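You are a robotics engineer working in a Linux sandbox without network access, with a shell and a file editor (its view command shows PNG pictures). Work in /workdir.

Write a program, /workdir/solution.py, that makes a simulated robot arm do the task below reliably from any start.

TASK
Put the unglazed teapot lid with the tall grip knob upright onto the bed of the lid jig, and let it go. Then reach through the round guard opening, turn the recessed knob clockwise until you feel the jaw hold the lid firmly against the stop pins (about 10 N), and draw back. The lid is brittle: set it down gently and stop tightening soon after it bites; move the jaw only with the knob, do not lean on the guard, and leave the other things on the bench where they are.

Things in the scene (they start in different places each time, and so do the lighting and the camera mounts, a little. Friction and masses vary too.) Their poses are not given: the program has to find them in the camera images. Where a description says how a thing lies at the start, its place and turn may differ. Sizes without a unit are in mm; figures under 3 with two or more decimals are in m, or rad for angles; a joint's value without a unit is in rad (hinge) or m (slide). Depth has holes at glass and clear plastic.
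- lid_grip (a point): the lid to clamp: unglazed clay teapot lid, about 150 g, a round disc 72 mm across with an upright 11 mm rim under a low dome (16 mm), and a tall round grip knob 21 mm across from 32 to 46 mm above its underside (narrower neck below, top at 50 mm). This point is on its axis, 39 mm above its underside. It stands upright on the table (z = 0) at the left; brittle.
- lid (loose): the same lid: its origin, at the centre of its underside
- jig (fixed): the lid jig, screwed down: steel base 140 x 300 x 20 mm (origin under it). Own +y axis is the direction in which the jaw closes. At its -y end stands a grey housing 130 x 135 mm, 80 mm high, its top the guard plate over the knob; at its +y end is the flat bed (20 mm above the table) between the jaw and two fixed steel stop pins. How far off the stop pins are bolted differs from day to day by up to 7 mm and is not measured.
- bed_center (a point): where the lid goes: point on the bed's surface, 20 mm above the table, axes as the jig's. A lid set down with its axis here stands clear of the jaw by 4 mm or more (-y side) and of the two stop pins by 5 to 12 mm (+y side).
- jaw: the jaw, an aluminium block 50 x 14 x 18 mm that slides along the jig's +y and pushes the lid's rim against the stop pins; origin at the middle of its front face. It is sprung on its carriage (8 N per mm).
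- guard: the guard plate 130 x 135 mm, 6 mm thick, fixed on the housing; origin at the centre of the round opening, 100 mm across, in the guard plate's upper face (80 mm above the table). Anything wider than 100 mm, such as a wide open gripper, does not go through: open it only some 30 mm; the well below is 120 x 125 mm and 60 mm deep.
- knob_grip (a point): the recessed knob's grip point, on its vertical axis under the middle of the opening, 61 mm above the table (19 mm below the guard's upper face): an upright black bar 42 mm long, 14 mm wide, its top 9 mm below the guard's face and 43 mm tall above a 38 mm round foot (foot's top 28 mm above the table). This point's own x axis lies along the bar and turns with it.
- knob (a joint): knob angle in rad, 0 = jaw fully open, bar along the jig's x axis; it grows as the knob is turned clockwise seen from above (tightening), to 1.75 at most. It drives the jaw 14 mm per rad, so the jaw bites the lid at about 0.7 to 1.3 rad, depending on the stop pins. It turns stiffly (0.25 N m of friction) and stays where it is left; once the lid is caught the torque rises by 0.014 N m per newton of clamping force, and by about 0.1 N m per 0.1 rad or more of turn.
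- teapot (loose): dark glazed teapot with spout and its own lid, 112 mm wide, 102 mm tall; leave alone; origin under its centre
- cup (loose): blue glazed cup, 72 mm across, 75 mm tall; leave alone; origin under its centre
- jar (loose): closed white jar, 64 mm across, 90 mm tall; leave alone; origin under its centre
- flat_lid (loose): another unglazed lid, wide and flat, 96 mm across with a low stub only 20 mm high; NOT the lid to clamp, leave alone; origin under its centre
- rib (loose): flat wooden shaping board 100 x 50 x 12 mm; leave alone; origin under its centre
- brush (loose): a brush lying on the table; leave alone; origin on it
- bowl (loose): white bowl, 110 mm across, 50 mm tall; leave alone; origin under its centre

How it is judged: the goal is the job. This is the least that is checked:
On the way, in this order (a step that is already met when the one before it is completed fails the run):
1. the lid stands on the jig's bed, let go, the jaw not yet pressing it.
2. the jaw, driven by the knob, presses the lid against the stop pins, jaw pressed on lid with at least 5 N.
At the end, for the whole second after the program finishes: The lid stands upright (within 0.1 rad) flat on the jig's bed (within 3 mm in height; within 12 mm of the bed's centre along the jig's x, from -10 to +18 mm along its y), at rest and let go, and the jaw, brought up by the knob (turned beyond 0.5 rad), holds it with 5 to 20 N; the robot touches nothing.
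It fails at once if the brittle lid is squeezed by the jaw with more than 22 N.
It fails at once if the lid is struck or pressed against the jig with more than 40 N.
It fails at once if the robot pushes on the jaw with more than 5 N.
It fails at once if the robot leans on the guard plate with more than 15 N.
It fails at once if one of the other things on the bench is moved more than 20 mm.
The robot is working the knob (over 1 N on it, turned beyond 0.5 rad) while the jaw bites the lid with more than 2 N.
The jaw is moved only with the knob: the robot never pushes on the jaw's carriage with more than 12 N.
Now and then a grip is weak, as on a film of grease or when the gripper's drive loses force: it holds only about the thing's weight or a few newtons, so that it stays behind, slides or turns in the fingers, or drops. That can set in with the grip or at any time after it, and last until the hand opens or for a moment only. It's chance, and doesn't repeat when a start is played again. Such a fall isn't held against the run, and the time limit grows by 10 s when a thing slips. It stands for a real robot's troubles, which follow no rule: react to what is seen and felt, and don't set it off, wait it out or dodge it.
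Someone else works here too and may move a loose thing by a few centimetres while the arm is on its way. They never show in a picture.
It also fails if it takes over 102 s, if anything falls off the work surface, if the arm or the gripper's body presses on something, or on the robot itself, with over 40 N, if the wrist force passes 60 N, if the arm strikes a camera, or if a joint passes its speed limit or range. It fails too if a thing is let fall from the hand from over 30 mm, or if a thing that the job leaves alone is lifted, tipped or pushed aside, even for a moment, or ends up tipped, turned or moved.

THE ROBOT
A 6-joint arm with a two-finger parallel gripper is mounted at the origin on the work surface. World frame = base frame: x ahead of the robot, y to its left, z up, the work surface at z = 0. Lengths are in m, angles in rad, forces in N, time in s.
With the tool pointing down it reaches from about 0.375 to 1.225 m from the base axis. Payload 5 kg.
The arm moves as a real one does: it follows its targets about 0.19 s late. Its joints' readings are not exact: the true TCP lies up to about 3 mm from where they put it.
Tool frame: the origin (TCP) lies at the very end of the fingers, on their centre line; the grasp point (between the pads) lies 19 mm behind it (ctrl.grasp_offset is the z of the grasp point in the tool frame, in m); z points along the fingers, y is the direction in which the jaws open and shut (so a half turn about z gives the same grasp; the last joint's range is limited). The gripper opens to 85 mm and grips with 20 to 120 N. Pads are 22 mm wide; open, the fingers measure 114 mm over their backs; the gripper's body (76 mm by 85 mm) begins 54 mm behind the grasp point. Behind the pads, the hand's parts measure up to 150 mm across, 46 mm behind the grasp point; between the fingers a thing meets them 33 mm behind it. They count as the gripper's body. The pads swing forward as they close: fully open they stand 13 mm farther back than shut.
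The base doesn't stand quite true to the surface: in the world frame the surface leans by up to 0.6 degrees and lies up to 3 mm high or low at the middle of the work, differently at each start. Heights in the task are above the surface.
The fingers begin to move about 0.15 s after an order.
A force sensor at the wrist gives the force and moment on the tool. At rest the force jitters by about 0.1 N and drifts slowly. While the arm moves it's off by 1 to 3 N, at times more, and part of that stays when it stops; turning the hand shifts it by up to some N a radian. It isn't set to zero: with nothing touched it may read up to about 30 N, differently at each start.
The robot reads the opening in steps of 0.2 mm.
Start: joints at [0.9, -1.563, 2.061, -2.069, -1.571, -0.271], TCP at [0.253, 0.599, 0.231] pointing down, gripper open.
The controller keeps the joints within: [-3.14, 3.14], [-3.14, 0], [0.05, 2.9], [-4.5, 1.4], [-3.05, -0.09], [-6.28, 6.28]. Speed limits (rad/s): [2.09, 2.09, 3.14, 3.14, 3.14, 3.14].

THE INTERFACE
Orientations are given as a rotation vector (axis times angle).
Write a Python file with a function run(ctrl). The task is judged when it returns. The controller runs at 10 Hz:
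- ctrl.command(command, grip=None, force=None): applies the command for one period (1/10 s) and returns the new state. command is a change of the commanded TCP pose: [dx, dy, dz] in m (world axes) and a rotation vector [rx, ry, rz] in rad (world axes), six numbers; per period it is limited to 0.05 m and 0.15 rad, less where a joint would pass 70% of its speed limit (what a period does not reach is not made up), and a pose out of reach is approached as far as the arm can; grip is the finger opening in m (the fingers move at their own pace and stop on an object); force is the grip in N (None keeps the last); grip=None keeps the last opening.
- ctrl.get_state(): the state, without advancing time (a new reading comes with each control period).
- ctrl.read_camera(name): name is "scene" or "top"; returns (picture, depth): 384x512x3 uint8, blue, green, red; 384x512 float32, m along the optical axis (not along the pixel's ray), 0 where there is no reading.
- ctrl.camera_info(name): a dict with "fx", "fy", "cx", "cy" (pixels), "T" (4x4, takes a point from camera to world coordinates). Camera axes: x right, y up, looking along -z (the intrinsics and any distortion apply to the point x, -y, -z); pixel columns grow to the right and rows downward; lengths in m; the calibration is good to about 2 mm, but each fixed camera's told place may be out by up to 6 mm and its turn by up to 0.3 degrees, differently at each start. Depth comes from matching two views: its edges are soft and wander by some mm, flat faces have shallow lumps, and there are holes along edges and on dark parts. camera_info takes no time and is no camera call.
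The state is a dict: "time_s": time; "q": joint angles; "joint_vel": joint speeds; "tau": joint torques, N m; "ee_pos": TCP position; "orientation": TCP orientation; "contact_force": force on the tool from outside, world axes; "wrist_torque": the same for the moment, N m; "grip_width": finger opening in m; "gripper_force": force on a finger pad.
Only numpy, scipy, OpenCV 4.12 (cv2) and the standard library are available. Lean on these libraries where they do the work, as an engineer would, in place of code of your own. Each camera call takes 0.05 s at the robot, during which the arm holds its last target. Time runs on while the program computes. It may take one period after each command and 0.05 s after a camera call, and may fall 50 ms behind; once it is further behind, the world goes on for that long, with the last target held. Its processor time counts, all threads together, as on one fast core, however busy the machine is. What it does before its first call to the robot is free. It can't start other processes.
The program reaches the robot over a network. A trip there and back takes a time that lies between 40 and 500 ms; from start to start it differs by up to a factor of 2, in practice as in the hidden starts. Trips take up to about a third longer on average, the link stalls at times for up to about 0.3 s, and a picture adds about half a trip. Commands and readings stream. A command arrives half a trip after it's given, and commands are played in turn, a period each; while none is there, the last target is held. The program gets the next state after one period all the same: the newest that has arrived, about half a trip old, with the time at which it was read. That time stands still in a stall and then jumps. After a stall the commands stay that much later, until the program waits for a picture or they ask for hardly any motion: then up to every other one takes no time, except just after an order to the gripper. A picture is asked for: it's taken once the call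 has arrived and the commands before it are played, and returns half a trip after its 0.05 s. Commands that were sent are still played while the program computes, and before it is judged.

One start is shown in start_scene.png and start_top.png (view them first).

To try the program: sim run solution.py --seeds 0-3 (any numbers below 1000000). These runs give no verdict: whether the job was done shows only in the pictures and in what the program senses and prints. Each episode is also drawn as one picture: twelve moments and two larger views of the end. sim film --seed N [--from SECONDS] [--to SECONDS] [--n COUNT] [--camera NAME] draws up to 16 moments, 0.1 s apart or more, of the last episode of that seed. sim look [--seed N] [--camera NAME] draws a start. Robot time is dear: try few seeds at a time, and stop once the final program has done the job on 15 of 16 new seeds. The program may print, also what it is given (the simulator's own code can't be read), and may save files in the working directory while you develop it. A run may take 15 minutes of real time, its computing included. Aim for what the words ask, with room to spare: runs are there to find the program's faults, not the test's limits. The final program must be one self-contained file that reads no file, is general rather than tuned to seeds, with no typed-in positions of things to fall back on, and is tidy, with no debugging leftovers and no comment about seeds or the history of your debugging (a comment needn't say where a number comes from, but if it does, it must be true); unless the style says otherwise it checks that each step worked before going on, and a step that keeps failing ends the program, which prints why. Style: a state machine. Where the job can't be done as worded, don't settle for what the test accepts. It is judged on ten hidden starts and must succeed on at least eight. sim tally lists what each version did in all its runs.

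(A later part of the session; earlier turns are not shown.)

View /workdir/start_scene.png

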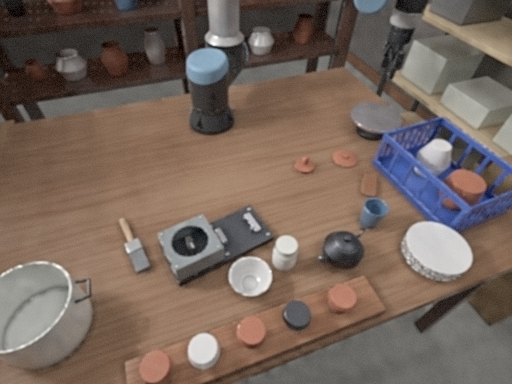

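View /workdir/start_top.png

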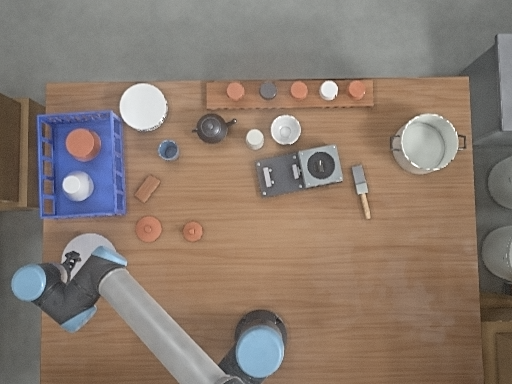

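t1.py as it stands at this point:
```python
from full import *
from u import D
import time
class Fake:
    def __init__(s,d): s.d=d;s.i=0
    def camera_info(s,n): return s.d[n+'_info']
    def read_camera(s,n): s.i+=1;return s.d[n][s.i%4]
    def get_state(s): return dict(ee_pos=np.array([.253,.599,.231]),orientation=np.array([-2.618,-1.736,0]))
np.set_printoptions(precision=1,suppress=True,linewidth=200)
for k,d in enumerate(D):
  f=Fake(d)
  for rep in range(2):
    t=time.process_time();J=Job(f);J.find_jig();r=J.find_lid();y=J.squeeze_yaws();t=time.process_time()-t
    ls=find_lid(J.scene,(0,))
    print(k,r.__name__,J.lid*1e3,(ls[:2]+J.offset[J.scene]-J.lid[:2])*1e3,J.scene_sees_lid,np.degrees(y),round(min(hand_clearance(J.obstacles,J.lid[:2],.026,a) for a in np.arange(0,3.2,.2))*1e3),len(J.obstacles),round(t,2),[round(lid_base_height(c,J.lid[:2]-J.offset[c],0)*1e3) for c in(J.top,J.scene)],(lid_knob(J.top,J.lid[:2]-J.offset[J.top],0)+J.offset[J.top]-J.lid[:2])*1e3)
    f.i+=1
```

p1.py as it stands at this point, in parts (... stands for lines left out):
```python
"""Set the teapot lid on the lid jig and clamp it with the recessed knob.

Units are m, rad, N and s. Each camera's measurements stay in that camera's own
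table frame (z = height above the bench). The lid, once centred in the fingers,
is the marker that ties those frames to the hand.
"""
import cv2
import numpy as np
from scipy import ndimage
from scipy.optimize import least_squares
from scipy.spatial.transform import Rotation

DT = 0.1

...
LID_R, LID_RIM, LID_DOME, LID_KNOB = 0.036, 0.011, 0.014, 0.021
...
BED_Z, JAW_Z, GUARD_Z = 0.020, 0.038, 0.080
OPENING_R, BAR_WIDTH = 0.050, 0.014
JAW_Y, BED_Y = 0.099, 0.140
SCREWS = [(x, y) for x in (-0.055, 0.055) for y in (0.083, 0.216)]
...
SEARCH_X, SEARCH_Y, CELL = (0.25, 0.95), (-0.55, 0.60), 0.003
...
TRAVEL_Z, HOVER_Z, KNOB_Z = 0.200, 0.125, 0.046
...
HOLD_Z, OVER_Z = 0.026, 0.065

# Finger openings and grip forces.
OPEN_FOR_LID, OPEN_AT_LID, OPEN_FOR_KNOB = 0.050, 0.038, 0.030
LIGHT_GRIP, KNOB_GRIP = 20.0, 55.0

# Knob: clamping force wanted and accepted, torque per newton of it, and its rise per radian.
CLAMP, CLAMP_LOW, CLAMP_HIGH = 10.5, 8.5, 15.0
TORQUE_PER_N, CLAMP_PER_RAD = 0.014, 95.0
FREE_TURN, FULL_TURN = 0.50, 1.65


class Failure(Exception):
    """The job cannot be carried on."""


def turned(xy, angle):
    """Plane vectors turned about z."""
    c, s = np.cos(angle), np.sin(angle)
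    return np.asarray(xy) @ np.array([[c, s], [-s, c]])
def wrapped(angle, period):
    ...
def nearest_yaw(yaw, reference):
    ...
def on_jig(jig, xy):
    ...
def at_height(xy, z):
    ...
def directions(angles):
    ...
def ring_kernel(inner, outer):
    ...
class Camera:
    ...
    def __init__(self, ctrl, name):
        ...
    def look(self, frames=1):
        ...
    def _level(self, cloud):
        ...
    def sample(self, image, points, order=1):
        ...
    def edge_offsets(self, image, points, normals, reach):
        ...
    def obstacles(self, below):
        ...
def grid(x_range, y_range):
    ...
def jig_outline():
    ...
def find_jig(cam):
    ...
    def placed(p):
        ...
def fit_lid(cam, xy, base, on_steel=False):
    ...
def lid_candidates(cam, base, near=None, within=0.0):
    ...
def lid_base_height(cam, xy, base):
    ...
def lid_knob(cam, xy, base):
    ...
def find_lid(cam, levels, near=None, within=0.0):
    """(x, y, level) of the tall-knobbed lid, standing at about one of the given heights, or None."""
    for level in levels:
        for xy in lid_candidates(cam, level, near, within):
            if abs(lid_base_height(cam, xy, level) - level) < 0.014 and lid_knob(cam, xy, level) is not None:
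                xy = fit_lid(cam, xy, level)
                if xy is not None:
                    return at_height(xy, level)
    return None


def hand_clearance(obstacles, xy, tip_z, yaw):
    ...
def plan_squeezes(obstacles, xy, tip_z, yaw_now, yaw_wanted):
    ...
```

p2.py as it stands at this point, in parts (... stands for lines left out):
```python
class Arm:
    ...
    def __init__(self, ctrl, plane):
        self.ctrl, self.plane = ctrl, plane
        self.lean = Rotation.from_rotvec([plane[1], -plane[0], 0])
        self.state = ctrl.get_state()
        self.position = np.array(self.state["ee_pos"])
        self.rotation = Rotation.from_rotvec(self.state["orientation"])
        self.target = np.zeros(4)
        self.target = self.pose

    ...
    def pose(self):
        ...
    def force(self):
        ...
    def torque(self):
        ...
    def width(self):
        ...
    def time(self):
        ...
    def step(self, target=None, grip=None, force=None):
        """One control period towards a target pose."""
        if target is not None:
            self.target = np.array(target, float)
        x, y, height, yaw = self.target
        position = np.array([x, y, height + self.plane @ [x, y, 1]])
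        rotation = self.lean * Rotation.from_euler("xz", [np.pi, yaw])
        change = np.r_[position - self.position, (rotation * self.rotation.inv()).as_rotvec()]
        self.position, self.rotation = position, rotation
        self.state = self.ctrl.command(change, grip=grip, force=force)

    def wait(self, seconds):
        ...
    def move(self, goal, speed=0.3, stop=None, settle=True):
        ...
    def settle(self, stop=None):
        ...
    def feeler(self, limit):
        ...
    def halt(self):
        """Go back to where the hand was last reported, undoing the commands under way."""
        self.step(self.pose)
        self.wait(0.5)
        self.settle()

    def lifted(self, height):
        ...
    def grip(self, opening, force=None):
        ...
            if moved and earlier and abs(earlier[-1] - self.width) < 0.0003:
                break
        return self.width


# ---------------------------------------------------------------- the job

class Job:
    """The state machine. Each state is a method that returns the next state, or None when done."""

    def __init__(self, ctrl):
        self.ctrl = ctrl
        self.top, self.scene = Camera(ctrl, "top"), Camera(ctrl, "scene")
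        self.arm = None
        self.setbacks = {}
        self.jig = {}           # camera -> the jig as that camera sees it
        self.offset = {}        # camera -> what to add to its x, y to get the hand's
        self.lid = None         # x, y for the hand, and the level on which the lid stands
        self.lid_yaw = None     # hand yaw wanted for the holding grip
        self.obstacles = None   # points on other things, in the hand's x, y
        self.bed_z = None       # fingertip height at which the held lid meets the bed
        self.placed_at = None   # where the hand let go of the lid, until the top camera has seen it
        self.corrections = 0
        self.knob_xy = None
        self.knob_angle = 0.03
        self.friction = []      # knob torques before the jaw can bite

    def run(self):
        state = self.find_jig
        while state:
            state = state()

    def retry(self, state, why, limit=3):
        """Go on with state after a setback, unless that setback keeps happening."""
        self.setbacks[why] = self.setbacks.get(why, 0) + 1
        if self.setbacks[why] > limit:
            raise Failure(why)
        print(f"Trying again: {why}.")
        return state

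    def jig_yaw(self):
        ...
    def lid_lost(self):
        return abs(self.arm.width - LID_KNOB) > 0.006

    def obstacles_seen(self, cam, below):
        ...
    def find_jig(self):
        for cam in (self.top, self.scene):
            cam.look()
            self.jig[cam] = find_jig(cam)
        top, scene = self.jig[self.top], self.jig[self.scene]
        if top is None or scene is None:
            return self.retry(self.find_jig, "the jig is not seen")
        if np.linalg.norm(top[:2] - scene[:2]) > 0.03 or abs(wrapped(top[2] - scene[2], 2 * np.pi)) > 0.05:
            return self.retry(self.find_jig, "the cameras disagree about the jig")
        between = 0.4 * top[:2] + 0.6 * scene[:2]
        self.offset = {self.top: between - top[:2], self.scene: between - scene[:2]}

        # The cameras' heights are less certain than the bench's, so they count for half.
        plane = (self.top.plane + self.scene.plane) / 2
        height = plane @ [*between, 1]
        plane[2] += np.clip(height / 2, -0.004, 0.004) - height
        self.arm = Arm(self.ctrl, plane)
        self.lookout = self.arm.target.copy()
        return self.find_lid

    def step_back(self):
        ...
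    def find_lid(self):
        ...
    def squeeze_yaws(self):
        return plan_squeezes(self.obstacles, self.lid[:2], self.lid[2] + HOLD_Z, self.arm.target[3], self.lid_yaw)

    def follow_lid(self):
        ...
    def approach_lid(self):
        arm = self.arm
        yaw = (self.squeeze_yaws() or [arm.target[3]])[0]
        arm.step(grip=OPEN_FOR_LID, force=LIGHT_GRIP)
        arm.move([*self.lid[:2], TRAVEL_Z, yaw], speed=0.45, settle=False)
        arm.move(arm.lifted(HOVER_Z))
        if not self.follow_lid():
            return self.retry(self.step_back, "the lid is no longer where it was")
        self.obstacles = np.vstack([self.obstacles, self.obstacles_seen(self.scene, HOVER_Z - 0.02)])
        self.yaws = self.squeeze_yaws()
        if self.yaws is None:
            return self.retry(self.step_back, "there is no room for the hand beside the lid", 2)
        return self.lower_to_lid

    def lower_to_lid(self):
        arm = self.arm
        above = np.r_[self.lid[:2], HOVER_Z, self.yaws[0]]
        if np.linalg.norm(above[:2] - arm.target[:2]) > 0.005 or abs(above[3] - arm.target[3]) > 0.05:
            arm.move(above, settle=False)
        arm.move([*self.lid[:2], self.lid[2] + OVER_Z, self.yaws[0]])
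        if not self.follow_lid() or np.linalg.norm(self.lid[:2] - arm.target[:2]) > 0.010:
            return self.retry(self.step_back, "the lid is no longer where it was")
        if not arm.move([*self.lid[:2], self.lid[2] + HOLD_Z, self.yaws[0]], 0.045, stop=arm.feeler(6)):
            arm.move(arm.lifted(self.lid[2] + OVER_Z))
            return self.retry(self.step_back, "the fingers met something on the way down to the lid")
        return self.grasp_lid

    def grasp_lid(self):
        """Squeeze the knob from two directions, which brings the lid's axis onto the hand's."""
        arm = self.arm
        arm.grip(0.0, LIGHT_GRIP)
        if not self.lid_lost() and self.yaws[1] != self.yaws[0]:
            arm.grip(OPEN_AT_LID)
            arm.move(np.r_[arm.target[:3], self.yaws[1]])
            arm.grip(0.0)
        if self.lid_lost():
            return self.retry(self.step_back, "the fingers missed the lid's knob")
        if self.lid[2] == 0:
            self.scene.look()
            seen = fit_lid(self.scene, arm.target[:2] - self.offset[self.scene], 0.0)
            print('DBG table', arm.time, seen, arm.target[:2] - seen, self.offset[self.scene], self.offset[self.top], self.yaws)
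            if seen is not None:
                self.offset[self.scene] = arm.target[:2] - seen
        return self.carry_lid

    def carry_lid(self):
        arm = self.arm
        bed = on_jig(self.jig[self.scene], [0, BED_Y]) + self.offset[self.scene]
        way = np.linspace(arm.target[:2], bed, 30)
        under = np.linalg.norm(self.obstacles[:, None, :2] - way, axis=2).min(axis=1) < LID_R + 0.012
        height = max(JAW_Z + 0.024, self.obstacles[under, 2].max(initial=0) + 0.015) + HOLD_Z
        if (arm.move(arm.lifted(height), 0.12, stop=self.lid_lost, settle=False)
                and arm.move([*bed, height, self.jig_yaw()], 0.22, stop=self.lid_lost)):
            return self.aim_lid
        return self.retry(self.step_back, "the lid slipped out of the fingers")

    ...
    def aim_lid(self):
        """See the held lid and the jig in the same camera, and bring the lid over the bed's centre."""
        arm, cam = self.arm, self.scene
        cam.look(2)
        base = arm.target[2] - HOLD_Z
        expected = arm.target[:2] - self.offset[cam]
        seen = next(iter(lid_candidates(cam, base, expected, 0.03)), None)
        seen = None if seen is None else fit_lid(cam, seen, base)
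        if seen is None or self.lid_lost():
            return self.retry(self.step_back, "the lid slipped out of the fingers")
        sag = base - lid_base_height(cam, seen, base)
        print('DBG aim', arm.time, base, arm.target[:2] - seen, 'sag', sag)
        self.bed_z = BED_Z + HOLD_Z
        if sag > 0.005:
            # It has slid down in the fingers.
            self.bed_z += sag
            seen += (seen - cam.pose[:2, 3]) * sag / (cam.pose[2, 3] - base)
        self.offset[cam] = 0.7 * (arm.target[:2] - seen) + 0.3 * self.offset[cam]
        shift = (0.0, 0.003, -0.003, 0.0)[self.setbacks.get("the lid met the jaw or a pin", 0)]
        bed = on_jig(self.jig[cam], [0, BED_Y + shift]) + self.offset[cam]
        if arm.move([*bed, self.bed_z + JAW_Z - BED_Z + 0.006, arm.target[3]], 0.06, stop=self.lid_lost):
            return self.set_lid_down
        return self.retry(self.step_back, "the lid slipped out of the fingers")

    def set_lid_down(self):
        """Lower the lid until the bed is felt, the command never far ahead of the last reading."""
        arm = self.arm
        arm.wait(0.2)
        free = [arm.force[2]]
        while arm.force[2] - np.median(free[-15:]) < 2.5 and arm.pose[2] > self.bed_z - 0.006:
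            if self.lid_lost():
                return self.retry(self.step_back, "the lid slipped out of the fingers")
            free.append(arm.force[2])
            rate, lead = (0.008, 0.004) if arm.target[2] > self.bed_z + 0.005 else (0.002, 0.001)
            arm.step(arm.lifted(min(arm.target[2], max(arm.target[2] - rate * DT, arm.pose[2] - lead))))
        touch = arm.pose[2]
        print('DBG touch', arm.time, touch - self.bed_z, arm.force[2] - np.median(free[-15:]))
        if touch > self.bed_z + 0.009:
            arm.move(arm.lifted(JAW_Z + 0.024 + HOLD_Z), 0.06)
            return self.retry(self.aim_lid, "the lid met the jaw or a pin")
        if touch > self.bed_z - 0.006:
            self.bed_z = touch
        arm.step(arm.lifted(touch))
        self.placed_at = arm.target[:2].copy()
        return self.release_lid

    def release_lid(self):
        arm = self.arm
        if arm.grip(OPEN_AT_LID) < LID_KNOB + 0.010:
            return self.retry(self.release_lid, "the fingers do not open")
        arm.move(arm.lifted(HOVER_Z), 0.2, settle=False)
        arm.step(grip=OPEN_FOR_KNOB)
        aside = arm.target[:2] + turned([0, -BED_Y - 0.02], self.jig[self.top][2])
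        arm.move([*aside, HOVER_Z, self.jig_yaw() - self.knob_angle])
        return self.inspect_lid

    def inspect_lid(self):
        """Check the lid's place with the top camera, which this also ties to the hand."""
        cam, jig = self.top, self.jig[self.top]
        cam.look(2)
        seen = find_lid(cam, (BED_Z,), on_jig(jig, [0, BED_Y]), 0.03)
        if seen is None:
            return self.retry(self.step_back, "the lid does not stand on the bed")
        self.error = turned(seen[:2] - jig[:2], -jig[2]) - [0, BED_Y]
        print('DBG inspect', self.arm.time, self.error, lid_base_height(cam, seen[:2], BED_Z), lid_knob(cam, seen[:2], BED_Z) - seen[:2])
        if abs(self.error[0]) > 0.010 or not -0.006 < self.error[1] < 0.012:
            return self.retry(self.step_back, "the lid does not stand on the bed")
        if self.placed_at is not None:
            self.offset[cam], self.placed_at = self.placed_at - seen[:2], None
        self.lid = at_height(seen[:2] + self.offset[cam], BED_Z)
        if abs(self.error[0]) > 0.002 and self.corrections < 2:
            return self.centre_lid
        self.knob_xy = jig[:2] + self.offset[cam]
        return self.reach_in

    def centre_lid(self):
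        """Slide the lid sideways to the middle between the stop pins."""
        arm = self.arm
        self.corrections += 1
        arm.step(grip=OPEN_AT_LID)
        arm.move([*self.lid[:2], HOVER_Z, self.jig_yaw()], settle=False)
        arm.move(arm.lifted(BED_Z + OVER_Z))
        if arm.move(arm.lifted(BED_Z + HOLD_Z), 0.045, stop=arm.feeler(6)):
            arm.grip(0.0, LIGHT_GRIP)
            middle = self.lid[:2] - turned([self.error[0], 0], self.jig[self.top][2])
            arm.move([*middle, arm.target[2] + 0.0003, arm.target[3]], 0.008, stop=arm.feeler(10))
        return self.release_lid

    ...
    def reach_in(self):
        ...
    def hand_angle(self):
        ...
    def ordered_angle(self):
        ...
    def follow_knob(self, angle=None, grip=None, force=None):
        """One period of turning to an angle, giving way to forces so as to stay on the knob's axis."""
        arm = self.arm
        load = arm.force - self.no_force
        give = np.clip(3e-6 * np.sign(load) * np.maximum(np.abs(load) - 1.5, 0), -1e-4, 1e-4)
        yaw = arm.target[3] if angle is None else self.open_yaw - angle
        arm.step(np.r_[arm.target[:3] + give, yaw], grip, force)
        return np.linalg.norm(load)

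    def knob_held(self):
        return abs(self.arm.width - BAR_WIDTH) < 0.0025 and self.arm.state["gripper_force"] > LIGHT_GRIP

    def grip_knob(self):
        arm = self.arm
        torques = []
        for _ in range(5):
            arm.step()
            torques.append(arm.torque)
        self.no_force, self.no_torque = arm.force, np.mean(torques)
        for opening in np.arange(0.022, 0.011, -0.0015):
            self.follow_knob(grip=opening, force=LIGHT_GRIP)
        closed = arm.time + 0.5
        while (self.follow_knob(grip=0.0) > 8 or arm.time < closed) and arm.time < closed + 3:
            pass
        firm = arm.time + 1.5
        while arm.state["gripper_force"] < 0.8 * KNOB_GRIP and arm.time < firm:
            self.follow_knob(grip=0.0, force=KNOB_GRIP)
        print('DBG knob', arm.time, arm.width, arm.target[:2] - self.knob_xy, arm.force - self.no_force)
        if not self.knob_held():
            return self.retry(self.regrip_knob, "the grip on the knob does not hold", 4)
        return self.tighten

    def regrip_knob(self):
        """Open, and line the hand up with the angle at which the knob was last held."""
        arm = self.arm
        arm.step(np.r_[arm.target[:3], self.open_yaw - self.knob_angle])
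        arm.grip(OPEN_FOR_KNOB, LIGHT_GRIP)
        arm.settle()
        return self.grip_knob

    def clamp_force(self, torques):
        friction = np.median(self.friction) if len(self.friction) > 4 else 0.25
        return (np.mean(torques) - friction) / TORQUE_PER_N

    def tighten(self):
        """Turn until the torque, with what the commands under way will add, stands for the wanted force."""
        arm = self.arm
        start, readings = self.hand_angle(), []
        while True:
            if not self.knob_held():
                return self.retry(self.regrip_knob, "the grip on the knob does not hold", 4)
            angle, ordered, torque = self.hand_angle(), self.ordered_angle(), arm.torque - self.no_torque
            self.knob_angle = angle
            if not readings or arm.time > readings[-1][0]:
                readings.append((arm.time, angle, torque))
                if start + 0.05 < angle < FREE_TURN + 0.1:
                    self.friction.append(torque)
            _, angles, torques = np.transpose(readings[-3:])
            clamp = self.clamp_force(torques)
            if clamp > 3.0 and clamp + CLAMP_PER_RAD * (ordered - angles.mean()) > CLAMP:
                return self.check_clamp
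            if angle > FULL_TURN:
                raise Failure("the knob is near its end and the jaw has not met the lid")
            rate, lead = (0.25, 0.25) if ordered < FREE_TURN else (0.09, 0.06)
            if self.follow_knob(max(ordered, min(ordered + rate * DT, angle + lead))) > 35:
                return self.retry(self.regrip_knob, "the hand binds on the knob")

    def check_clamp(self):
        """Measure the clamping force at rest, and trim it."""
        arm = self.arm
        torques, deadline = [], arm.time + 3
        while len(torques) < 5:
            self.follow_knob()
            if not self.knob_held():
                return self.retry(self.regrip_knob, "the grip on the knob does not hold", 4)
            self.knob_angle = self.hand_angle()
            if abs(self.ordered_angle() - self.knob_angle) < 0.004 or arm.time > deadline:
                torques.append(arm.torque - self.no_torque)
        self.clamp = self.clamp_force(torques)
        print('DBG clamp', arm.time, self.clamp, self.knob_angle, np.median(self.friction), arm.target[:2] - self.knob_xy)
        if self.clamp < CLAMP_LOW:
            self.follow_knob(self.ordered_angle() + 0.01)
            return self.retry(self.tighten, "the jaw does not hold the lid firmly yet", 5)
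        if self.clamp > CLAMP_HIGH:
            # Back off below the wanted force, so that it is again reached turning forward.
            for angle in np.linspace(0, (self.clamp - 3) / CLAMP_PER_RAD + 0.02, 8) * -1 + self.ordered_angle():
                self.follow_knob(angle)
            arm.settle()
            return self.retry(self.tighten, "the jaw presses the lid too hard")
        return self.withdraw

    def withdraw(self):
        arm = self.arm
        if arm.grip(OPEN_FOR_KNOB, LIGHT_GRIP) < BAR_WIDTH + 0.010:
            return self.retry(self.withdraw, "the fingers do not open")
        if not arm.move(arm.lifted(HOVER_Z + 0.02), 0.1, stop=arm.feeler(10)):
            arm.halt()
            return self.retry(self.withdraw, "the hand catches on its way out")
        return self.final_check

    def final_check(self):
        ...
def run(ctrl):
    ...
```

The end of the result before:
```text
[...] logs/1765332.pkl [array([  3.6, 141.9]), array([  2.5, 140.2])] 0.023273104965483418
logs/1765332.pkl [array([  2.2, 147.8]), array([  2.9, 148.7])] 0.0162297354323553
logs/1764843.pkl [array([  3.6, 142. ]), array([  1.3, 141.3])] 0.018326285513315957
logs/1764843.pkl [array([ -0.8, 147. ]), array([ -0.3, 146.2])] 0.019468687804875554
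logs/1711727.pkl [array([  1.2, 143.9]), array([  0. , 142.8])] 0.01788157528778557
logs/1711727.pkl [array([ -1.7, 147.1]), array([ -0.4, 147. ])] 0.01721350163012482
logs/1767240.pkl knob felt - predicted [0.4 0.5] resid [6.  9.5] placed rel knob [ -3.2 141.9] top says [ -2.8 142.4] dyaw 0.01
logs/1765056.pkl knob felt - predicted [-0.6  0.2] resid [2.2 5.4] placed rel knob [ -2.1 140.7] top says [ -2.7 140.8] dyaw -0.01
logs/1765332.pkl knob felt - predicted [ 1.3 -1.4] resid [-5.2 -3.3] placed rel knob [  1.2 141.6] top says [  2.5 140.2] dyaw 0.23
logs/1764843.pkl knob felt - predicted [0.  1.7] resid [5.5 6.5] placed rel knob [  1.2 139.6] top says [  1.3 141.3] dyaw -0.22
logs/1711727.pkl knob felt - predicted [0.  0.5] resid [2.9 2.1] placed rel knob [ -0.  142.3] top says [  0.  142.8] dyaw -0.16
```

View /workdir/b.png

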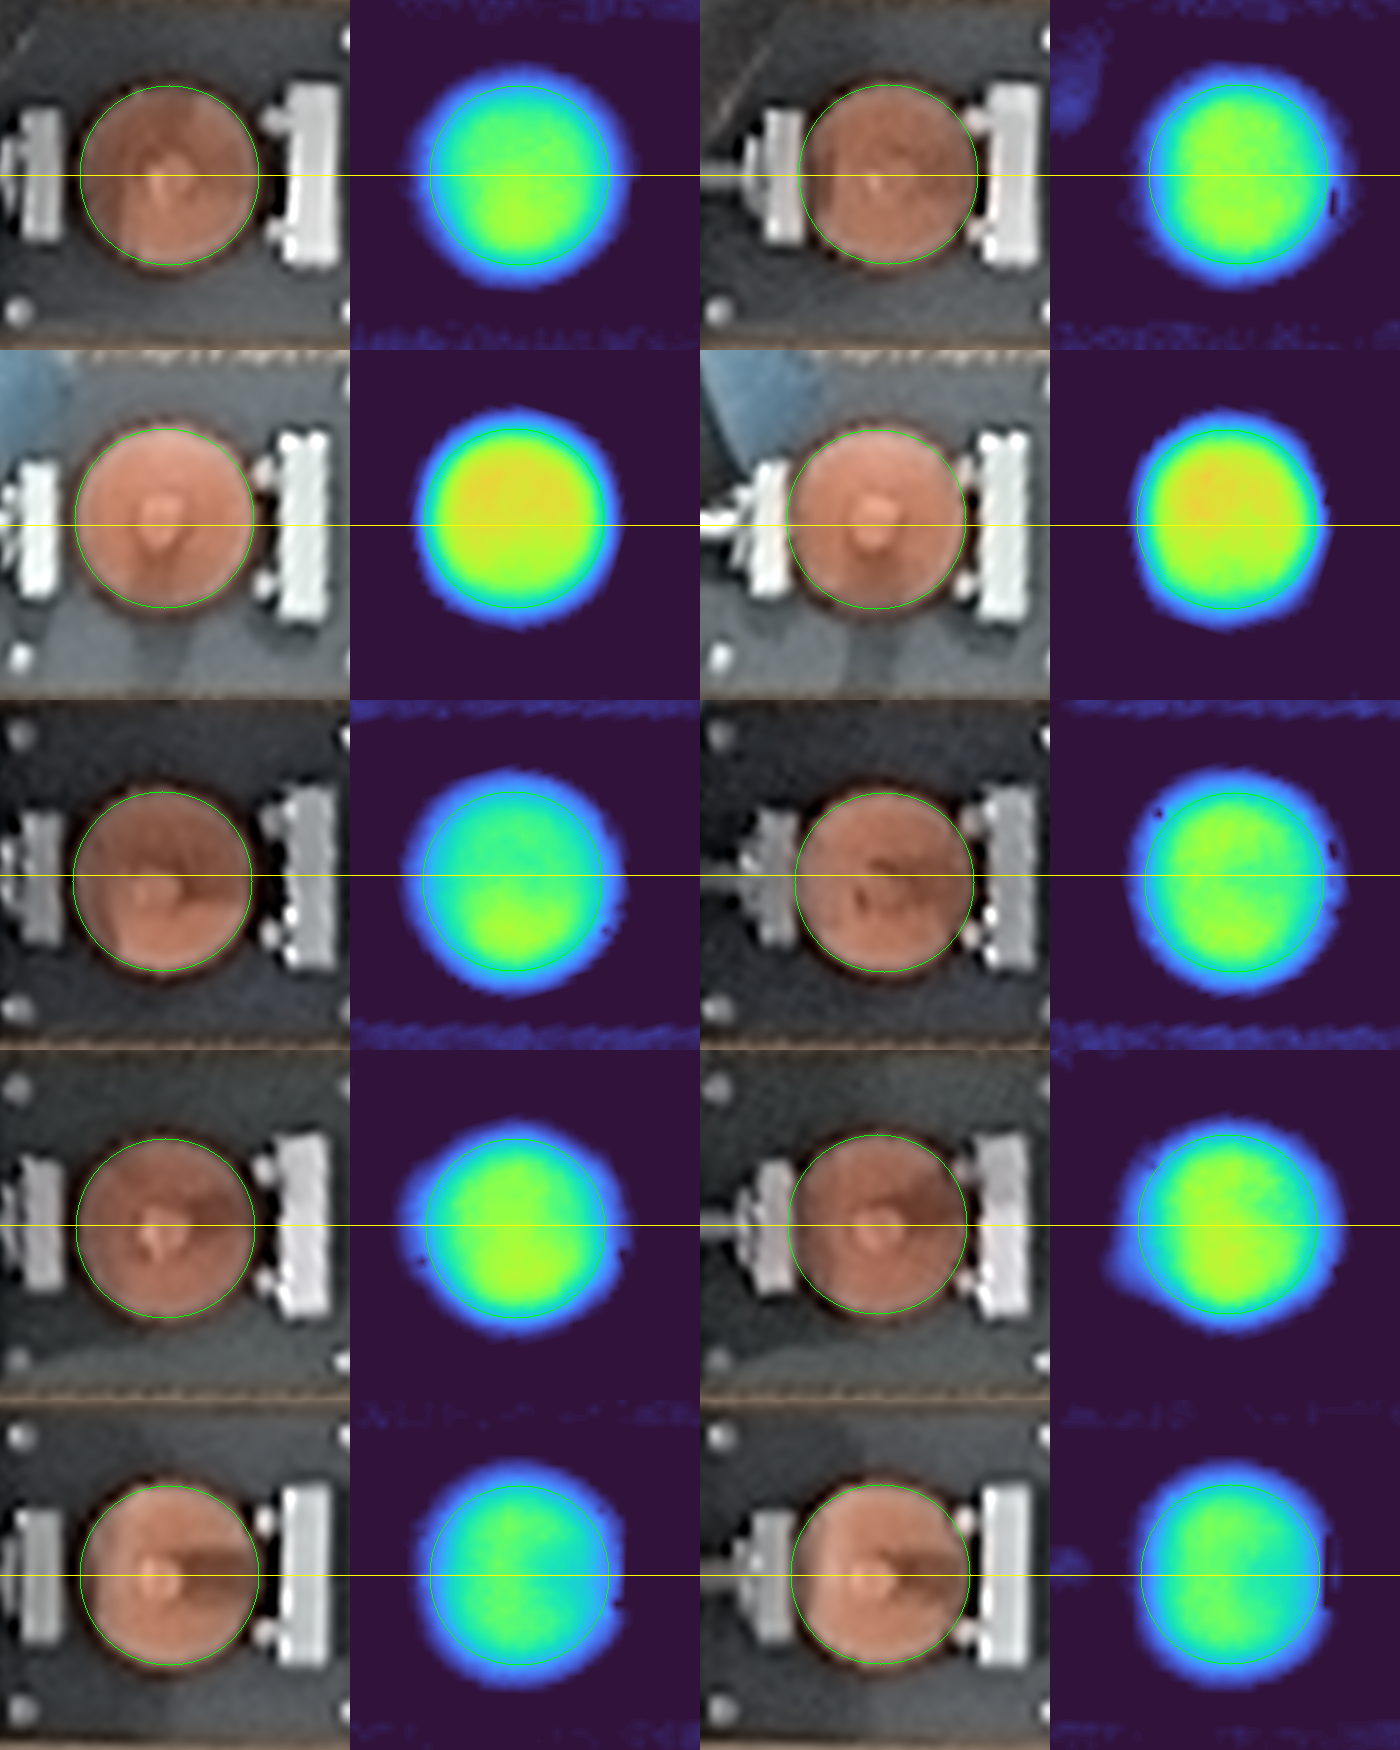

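```bash
cd /workdir; python3 - <<'E'
def sub(s,a,b):
    assert s.count(a)==1,(s.count(a),a); return s.replace(a,b)
s=open('p1.py').read()
s=sub(s,"xy = fit_lid(cam, xy, level)","xy = fit_lid(cam, xy, level, on_steel=level > 0)")
s=sub(s,"CLAMP, CLAMP_LOW, CLAMP_HIGH = 10.5, 8.5, 15.0","CLAMP, CLAMP_LOW, CLAMP_HIGH = 10.5, 8.5, 15.0")
s=sub(s,"0.014, 95.0\n","0.014, 85.0\n# Knob angles: the jaw cannot bite before the first, and must have by the second.\n")
open('p1.py','w').write(s)
s=open('p2.py').read()
s=sub(s,'''        change = np.r_[position - self.position, (rotation * self.rotation.inv()).as_rotvec()]
        self.position, self.rotation = position, rotation
        self.state = self.ctrl.command(change, grip=grip, force=force)
''','''        shift, turn = position - self.position, (rotation * self.rotation.inv()).as_rotvec()
        excess = max(1.0, np.linalg.norm(shift) / 0.048, np.linalg.norm(turn) / 0.14)
        self.position = self.position + shift / excess
        self.rotation = Rotation.from_rotvec(turn / excess) * self.rotation
        before = self.time
        self.state = self.ctrl.command(np.r_[shift, turn] / excess, grip=grip, force=force)
        self.fresh = self.time > before
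''')
s=sub(s,"        self.target = np.zeros(4)\n","        self.fresh = True\n        self.target = np.zeros(4)\n")
s=sub(s,'''        self.step(self.pose)
        self.wait(0.5)
        self.settle()
''','''        self.move(self.pose)
''')
s=sub(s,'''        return abs(self.arm.width - LID_KNOB) > 0.006
''','''        return self.arm.width < LID_KNOB - 0.006

    def tie(self, cam, offset):
        """Set one camera's offset to the hand, and the other's through the jig that both see."""
        opening = self.jig[cam][:2] + offset
        self.offset = {each: opening - jig[:2] for each, jig in self.jig.items()}
''')
s=sub(s,'''        between = 0.4 * top[:2] + 0.6 * scene[:2]
        self.offset = {self.top: between - top[:2], self.scene: between - scene[:2]}
''','''        self.tie(self.scene, 0.4 * (top[:2] - scene[:2]))
''')
s=sub(s,"plane @ [*between, 1]","plane @ [*scene[:2], 1]")
s=sub(s,'''        return plan_squeezes(self.obstacles, self.lid[:2], self.lid[2] + HOLD_Z, self.arm.target[3], self.lid_yaw)
''','''        """After a miss the squeezes change order, as the fingers forgive more across the pads than along them."""
        yaws = plan_squeezes(self.obstacles, self.lid[:2], self.lid[2] + HOLD_Z, self.arm.target[3], self.lid_yaw)
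        return yaws[::-1] if yaws and self.setbacks[MISSED] % 2 else yaws
''')
s=sub(s,'''        if not self.follow_lid() or np.linalg.norm(self.lid[:2] - arm.target[:2]) > 0.010:
            return self.retry(self.step_back, "the lid is no longer where it was")
''','''        if not self.follow_lid():
            return self.retry(self.step_back, MOVED)
        if np.linalg.norm(self.lid[:2] - arm.target[:2]) > 0.010:
            arm.move(arm.lifted(HOVER_Z), settle=False)
            return self.retry(self.approach_lid, MOVED)
''')
s=s.replace('"the lid is no longer where it was"','MOVED').replace('"the lid slipped out of the fingers"','SLIPPED').replace('"the grip on the knob does not hold"','WEAK').replace('"the lid does not stand on the bed"','ASTRAY')
s=sub(s,'''        if self.lid_lost():
            return self.retry(self.step_back, "the fingers missed the lid's knob")''','''        if abs(arm.width - LID_KNOB) > 0.004:
            return self.retry(self.step_back, MISSED)''')
s=sub(s,"self.offset[self.scene] = arm.target[:2] - seen","self.tie(self.scene, arm.target[:2] - seen)")
a=s.index("        if seen is None or self.lid_lost():");b=s.index("        if arm.move([*bed, self.bed_z + JAW_Z")
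s=s[:a]+'''        if self.lid_lost():
            return self.retry(self.step_back, SLIPPED)
        self.bed_z = BED_Z + HOLD_Z
        shift = (0.0, 0.003, -0.003, 0.0)[self.setbacks[SNAGGED]]
        if seen is None:
            print("The held lid is not seen: setting it down by feel.")
        else:
            sag = base - lid_base_height(cam, seen, base)
            print('DBG aim', arm.time, base, arm.target[:2] - seen, 'sag', sag)
            if sag > 0.003:
                # It has slid down in the fingers, so it lies further along the line of sight.
                self.bed_z += sag
                seen += (seen - cam.pose[:2, 3]) * sag / (cam.pose[2, 3] - base)
                shift = 0.0
            self.tie(cam, 0.7 * (arm.target[:2] - seen) + 0.3 * self.offset[cam])
        bed = on_jig(self.jig[cam], [0, BED_Y + shift]) + self.offset[cam]
'''+s[b:]
s=sub(s,'"the lid met the jaw or a pin")','SNAGGED)')
s=sub(s,"(0.008, 0.004) if arm.target[2] > self.bed_z + 0.005 else (0.002, 0.001)","(0.007, 0.003) if arm.target[2] > self.bed_z + 0.0055 else (0.0014, 0.0007)")
s=sub(s,"< 2.5 and arm.pose","< 2.0 and arm.pose")
s=sub(s,"-BED_Y - 0.02]","-BED_Y - 0.05]")
s=sub(s,'''            self.offset[cam], self.placed_at = self.placed_at - seen[:2], None
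''','''            self.tie(cam, self.placed_at - seen[:2])
            self.placed_at = None
''')
s=sub(s,'''        if abs(self.error[0]) > 0.002 and self.corrections < 2:
''','''        if abs(self.error[0]) > (0.0013, 0.0025, np.inf)[self.corrections]:
''')
s=sub(s,"middle = self.lid[:2] - turned([self.error[0], 0], self.jig[self.top][2])","middle = on_jig(self.jig[self.top], [0, BED_Y]) + self.offset[self.top]")
s=sub(s,'"""Slide the lid sideways to the middle between the stop pins."""','"""Slide the lid to the bed\'s centre, so that the jaw will bring it against both stop pins."""')
s=s.replace("self.error","error")
s=sub(s,"give = np.clip(3e-6 * np.sign(load) * np.maximum(np.abs(load) - 1.5, 0), -1e-4, 1e-4)","give = np.clip(GIVE * np.sign(load) * np.maximum(np.abs(load) - 1.5, 0), -1.5e-4, 1.5e-4) * arm.fresh")
a=s.index("    def grip_knob");b=s.index("    def withdraw")
s=s[:a]+'''    def grip_knob(self):
        """Close slowly, letting the bar centre the hand, and only then grip firmly."""
        arm = self.arm
        arm.wait(0.3)
        self.no_force = arm.force
        if not self.torques:
            self.no_torque = arm.torque
        opening, load, deadline = 0.022, 0.0, arm.time + 7
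        while opening > BAR_WIDTH - 0.005 and arm.time < deadline:
            opening -= 0.0006 if load < 8 and arm.fresh else 0.0
            load = self.follow_knob(grip=opening, force=LIGHT_GRIP)
        deadline = arm.time + 1.5
        while arm.state["gripper_force"] < 0.8 * KNOB_GRIP and arm.time < deadline:
            self.follow_knob(grip=0.0, force=KNOB_GRIP)
        print('DBG knob', arm.time, arm.width, arm.target[:2] - self.knob_xy, arm.force - self.no_force)
        return self.tighten if self.knob_held() else self.retry(self.regrip_knob, WEAK, 4)

    def regrip_knob(self):
        """Open, and line the hand up with the angle at which the knob was last held."""
        arm = self.arm
        arm.grip(OPEN_FOR_KNOB, LIGHT_GRIP)
        arm.move(np.r_[arm.target[:3], self.open_yaw - self.knob_angle])
        return self.grip_knob

    def clamp_force(self, torque):
        """The jaw's force, from the torque above that of the free turning shortly before."""
        friction = self.no_torque + KNOB_FRICTION
        angles, torques = np.reshape(self.torques, (-1, 2)).T
        early = torques[angles < FREE_TURN + 0.1]
        lately = torques[np.abs(self.knob_angle - 0.32 - angles) < 0.16]
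        if len(early) > 4:
            friction = np.median(early)
        if len(lately) > 4:
            friction = np.clip(np.median(lately), friction - 0.03, friction + 0.03)
        return (torque - friction) / TORQUE_PER_N

    def tighten(self):
        """Turn until the torque, with what the commands under way will add, stands for the wanted force."""
        arm = self.arm
        start, readings = self.hand_angle(), []
        while self.knob_held():
            self.knob_angle, ordered = self.hand_angle(), self.ordered_angle()
            if arm.fresh or not readings:
                readings.append((self.knob_angle, arm.torque))
                if self.knob_angle > start + 0.04:
                    self.torques.append(readings[-1])
            angle, torque = np.mean(readings[-3:], axis=0)
            clamp = self.clamp_force(torque)
            if angle > FREE_TURN and clamp > 3.5 and clamp + CLAMP_PER_RAD * (ordered - angle) > CLAMP:
                return self.check_clamp
            if clamp > CLAMP_HIGH:
                raise Failure("the knob jams before the jaw can have reached the lid")
            if angle > FULL_TURN:
                raise Failure("the knob is near its end and the jaw has not met the lid")
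            rate, lead = (0.25, 0.25) if ordered < FREE_TURN else (0.09, 0.06)
            if self.follow_knob(max(ordered, min(ordered + rate * DT, self.knob_angle + lead))) > 35:
                return self.retry(self.regrip_knob, "the hand binds on the knob")
        return self.retry(self.regrip_knob, WEAK, 4)

    def check_clamp(self):
        """Measure the clamping force at rest, and trim it."""
        arm = self.arm
        torques, deadline = [], arm.time + 3
        while len(torques) < 6:
            self.follow_knob()
            if not self.knob_held():
                return self.retry(self.regrip_knob, WEAK, 4)
            self.knob_angle = self.hand_angle()
            if arm.fresh and (abs(self.ordered_angle() - self.knob_angle) < 0.003 or arm.time > deadline):
                torques.append(arm.torque)
        self.clamp = self.clamp_force(np.mean(torques))
        print('DBG clamp', arm.time, self.clamp, self.knob_angle, arm.target[:2] - self.knob_xy)
        if self.clamp < CLAMP_LOW:
            self.follow_knob(self.ordered_angle() + 0.015)
            return self.retry(self.tighten, "the jaw does not hold the lid firmly yet", 5)
        if self.clamp > CLAMP_HIGH:
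            # Back well off: the torque tells the force only while the knob is driven forward.
            arm.move(arm.target + [0, 0, 0, self.clamp / CLAMP_PER_RAD])
            return self.retry(self.tighten, "the jaw presses the lid too hard")
        return self.withdraw

'''+s[b:]
s=sub(s,"        self.setbacks = {}\n","        self.lookout = None     # hand pose that leaves the cameras a free view\n        self.setbacks = Counter()\n")
s=sub(s,"self.setbacks[why] = self.setbacks.get(why, 0) + 1","self.setbacks[why] += 1")
a=s.index("        self.lid_yaw = None");b=s.index("    def run(self)")
s=s[:a]+'''        self.scene_sees_lid = False
        self.lid_yaw = None     # hand yaw wanted for the holding grip
        self.yaws = None        # hand yaws for the two squeezes
        self.obstacles = None   # points on other things, in the hand's x, y
        self.bed_z = None       # fingertip height at which the held lid meets the bed
        self.placed_at = None   # where the hand let go of the lid, until the top camera has seen it
        self.corrections = 0    # times the lid has been slid to the bed's centre
        self.knob_xy = None
        self.open_yaw = None    # hand yaw at knob angle 0
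        self.knob_angle = 0.0   # where the knob was when it was last held
        self.no_force = self.no_torque = None   # wrist readings with nothing touched
        self.torques = []       # (knob angle, torque) while turning
        self.clamp = None

'''+s[b:]
s=sub(s,"        if touch > self.bed_z - 0.006:\n            self.bed_z = touch\n","")
s=sub(s,"class Job:",'''MOVED = "the lid is no longer where it was"
MISSED = "the fingers missed the lid's knob"
SLIPPED = "the lid slipped out of the fingers"
SNAGGED = "the lid met something before it reached the bed"
ASTRAY = "the lid does not stand on the bed"
WEAK = "the grip on the knob does not hold"


class Job:''')
open('p2.py','w').write(s)
s=open('p1.py').read()
s=sub(s,"import cv2\n","from collections import Counter\n\nimport cv2\n")
s=sub(s,"FREE_TURN, FULL_TURN = 0.50, 1.65\n","FREE_TURN, FULL_TURN = 0.50, 1.65\nKNOB_FRICTION = 0.25\n# How far the hand gives way on the knob, per newton and period.\nGIVE = np.array([6e-6, 6e-6, 3e-6])\n")
open('p1.py','w').write(s)
E
cat > mk.sh <<'E'
cat p1.py p2.py > full.py; cat full.py harness.py > dev.py; grep -v "print('DBG" full.py > solution.py
E
sh mk.sh; python3 -m pyflakes solution.py 2>/dev/null; OMP_NUM_THREADS=1 python3 t1.py | head -2; time sim run dev.py --seeds 2,5-11
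```

```text
0 approach_lid [632.  331.7   0. ] [-0.2  0.5] True [ 44. -46.] 3 27210 1.38 [1, -1] [2.  3.8]
0 approach_lid [632.3 332.1   0. ] [ 0.  -0.7] True [ 44. -36.] 3 27093 0.96 [-2, -1] [-0.3  1.5]
seed 2: ran (51.25 s, 0.49 s of it while the program computed)
  peaks (forces smoothed over 0.04 s; joint_speed as a share of its limit): {'wrist_N': 8.39, 'joint_speed': 0.37}; upsets: ['lid was moved 19 mm at 3.1 s']
  printed:
    DBG table 12.4 [0.5381 0.249 ] [ 0.0022 -0.0026] [ 0.0044 -0.0015] [-0.0066  0.0023] (np.float64(1.3289581885126833), np.float64(2.89975451530758))
    DBG aim 16.6083 0.062 [ 0.0026 -0.0035] sag 1.7563587818611448e-05
    DBG touch 25.0583 0.000863045694246875 3.5343097535561485
    DBG inspect 28.1417 [0.0007 0.0003] 0.018328053617523668 [ 0.0019 -0.004 ]
    DBG knob 35.4 0.01316 [0.     0.0001] [-2.5975  5.1596  6.9292]
    DBG clamp 46.9083 10.241485059635295 1.2536073039982725 [0.0007 0.0006]
    DBG final 49.5 top [0.0008 0.1491]
    Done: the lid is clamped with about 10 N, knob at 1.25 rad.
    log /workdir/logs/1798432.pkl
seed 5: ran (56.17 s, 0.69 s of it while the program computed)
  peaks (forces smoothed over 0.04 s; joint_speed as a share of its limit): {'wrist_N': 7.24, 'joint_speed': 0.37}
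  printed:
    DBG table 12.8667 [0.5515 0.3286] [0.0016 0.0032] [-0.0015  0.0016] [ 0.0022 -0.0024] (np.float64(1.4412694229716054), np.float64(3.012065749766502))
    DBG aim 17.7583 0.062 [0.0008 0.0015] sag -0.0012823463719093958
    DBG touch 27.7417 -7.155596998498909e-05 2.1543658578515394
    DBG inspect 30.825 [ 0.0019 -0.0023] 0.021962425528917265 [-0.0043  0.0011]
    DBG inspect 40.525 [-0.0002 -0.0003] 0.01877006442393571 [0.0005 0.0006]
    DBG knob 47.8417 0.01316 [0. 0.] [-4.2618  1.8042  6.0731]
    DBG clamp 51.5417 8.643663960046382 0.5433512020321869 [0.0001 0.0005]
    DBG final 54.3333 top [-0.0003  0.1413]
    Done: the lid is clamped with about 9 N, knob at 0.54 rad.
    log /workdir/logs/1799590.pkl
seed 6: ran (48.78 s, 0.24 s of it while the program computed)
  peaks (forces smoothed over 0.04 s; joint_speed as a share of its limit): {'wrist_N': 8.11, 'joint_speed': 0.37}
  printed:
    DBG table 11.4667 [0.5928 0.1988] [-0.0032  0.0032] [-0.0019 -0.0023] [0.0028 0.0035] (np.float64(1.4951916474622882), np.float64(3.065987974257185))
    DBG aim 14.4667 0.062 [-0.0024  0.0036] sag -0.0001972078952699602
    DBG touch 23.3833 -0.00027443418276830445 3.338978858844824
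    DBG inspect 26.2917 [-0.0002  0.0021] 0.020998535484881967 [0.0025 0.0008]
    DBG knob 33.0833 0.013394999999999999 [0.     0.0001] [-2.6625  2.6861  6.6088]
    DBG clamp 44.575 10.828310219679473 1.2719262354253846 [0.0001 0.0005]
    DBG final 47.0833 top [-0.0003  0.1492]
    Done: the lid is clamped with about 11 N, knob at 1.27 rad.
    log /workdir/logs/1798821.pkl
seed 7: ran (52.08 s, 0.42 s of it while the program computed)
  peaks (forces smoothed over 0.04 s; joint_speed as a share of its limit): {'wrist_N': 7.01, 'joint_speed': 0.37}
  printed:
    DBG table 11.3583 [0.5336 0.3391] [ 0.0032 -0.0013] [ 0.0017 -0.002 ] [-0.0026  0.003 ] (np.float64(1.4063413194237735), np.float64(2.97713764621867))
    DBG aim 16.4833 0.062 [ 0.0039 -0.0009] sag -0.0007502260732969029
    DBG touch 25.1917 0.00029972886784603026 2.6298076780051884
    DBG inspect 28.1583 [0.0005 0.0005] 0.02127161050795058 [ 0.0025 -0.0016]
    DBG knob 35.15 0.01316 [0. 0.] [-3.6491  1.1854  9.8687]
    DBG clamp 47.65 9.984444480305765 1.342705111349023 [0.0004 0.    ]
    DBG final 50.35 top [-0.0001  0.151 ]
    Done: the lid is clamped with about 10 N, knob at 1.34 rad.
    log /workdir/logs/1798283.pkl
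seed 8: ran (66.93 s, 0.38 s of it while the program computed)
  peaks (forces smoothed over 0.04 s; joint_speed as a share of its limit): {'wrist_N': 9.8, 'joint_speed': 0.47}; upsets: ['lid was moved 16 mm at 3.0 s']
  printed:
    DBG table 12.1083 [0.4161 0.2448] [-0.005   0.0025] [-0.0019 -0.0004] [0.0029 0.0006] (np.float64(1.7404757209976394), np.float64(3.311272047792536))
    Trying again: the lid slipped out of the fingers.
    DBG table 29.5417 [0.4145 0.2439] [-0.0025  0.0027] [-0.005   0.0025] [-0.0002  0.0035] (np.float64(1.7404757209976394), np.float64(3.311272047792536))
    DBG aim 33.0083 0.062 [-0.0062  0.0048] sag 6.447335088836936e-05
    DBG touch 42.3583 -0.00037399071459746913 3.491921713855467
    DBG inspect 45.375 [0.0006 0.0011] 0.015862234146293078 [ 0.0019 -0.0013]
    DBG knob 52.6333 0.01316 [0. 0.] [-3.2467  1.579   6.6596]
    DBG clamp 62.6333 10.276416288574437 1.1093970677205136 [0.     0.0004]
    DBG final 65.1333 top [0.    0.147]
    Done: the lid is clamped with about 10 N, knob at 1.11 rad.
    log /workdir/logs/1817910.pkl
seed 9: ran (50.54 s, 0.38 s of it while the program computed)
  peaks (forces smoothed over 0.04 s; joint_speed as a share of its limit): {'wrist_N': 6.51, 'joint_speed': 0.44}; upsets: ['lid was moved 22 mm at 2.8 s']
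  printed:
    DBG table 11.3833 [0.4474 0.2267] [ 0.0059 -0.0017] [ 0.0044 -0.0009] [-0.0066  0.0013] (np.float64(1.7371600807041023), np.float64(3.307956407498999))
    DBG aim 15.5417 0.062 [ 0.0028 -0.0005] sag -0.0004536619460272645
    DBG touch 24.15 0.0002275865263279761 2.7704389522163857
    DBG inspect 27.1417 [-0.001   0.0013] 0.01569269225330029 [ 0.0032 -0.0046]
    DBG knob 33.9333 0.01316 [ 0.     -0.0001] [-2.5189 -1.5215  4.3684]
    DBG clamp 46.425 9.757942653362555 1.3526964188540087 [0.0009 0.0004]
    DBG final 48.925 top [0.0005 0.1507]
    Done: the lid is clamped with about 10 N, knob at 1.35 rad.
    log /workdir/logs/1808659.pkl
seed 10: ran (58.3 s, 0.51 s of it while the program computed)
  peaks (forces smoothed over 0.04 s; joint_speed as a share of its limit): {'wrist_N': 6.6, 'joint_speed': 0.37}
  printed:
    DBG table 12.8167 [0.601  0.2586] [-0.     -0.0044] [-0.0012 -0.001 ] [0.0019 0.0014] (np.float64(1.3572050665726345), np.float64(2.928001393367531))
    DBG aim 17.1667 0.062 [ 0.0018 -0.0042] sag -9.688285956378773e-05
    DBG touch 25.7833 0.0009712611620439626 2.4054015353847458
    DBG inspect 29.0 [ 0.0021 -0.001 ] 0.020641589391116946 [-0.0019  0.0008]
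    DBG inspect 38.25 [ 0.0001 -0.0003] 0.021549306864500753 [-0.0032  0.0017]
    DBG knob 45.6 0.01316 [0.     0.0001] [-1.8296  2.6903  4.8406]
    DBG clamp 53.775 10.67641525148015 0.9509921102186838 [0.0004 0.0009]
    DBG final 56.5 top [0.0003 0.1455]
    Done: the lid is clamped with about 11 N, knob at 0.95 rad.
    log /workdir/logs/1811328.pkl
seed 11: ran (53.67 s, 0.5 s of it while the program computed)
  peaks (forces smoothed over 0.04 s; joint_speed as a share of its limit): {'wrist_N': 10.63, 'joint_speed': 0.37}
  printed:
    DBG table 11.6833 [0.4547 0.373 ] [0.008 0.005] [-0.0016  0.0011] [ 0.0025 -0.0016] (np.float64(1.2911621783634288), np.float64(2.8619585051583254))
    DBG aim 17.475 0.062 [0.002  0.0037] sag 0.0003792018468068842
    DBG touch 26.4167 0.00047332729808960416 4.43969580273531
    DBG inspect 29.5167 [-0.001  -0.0017] 0.021646569512758354 [0.0005 0.0029]
    DBG knob 36.6833 0.012924999999999999 [0. 0.] [-2.5521  2.1619  5.5834]
    DBG clamp 49.1583 11.591364095850237 1.352703855003281 [-0.  0.]
    DBG final 51.8833 top [-0.0004  0.1509]
    Done: the lid is clamped with about 12 N, knob at 1.35 rad.
    log /workdir/logs/1810562.pkl
seed 2 drawn, picture: /workdir/pics/film_21_2.png
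seed 5 drawn, picture: /workdir/pics/film_21_5.png
seed 6 drawn, picture: /workdir/pics/film_21_6.png
seed 7 drawn, picture: /workdir/pics/film_21_7.png
seed 8 drawn, picture: /workdir/pics/film_21_8.png
seed 9 drawn, picture: /workdir/pics/film_21_9.png
seed 10 drawn, picture: /workdir/pics/film_21_10.png
seed 11 drawn, picture: /workdir/pics/film_21_11.png
8 run

real	5m9.901s
user	0m0.039s
sys	0m0.020s
```

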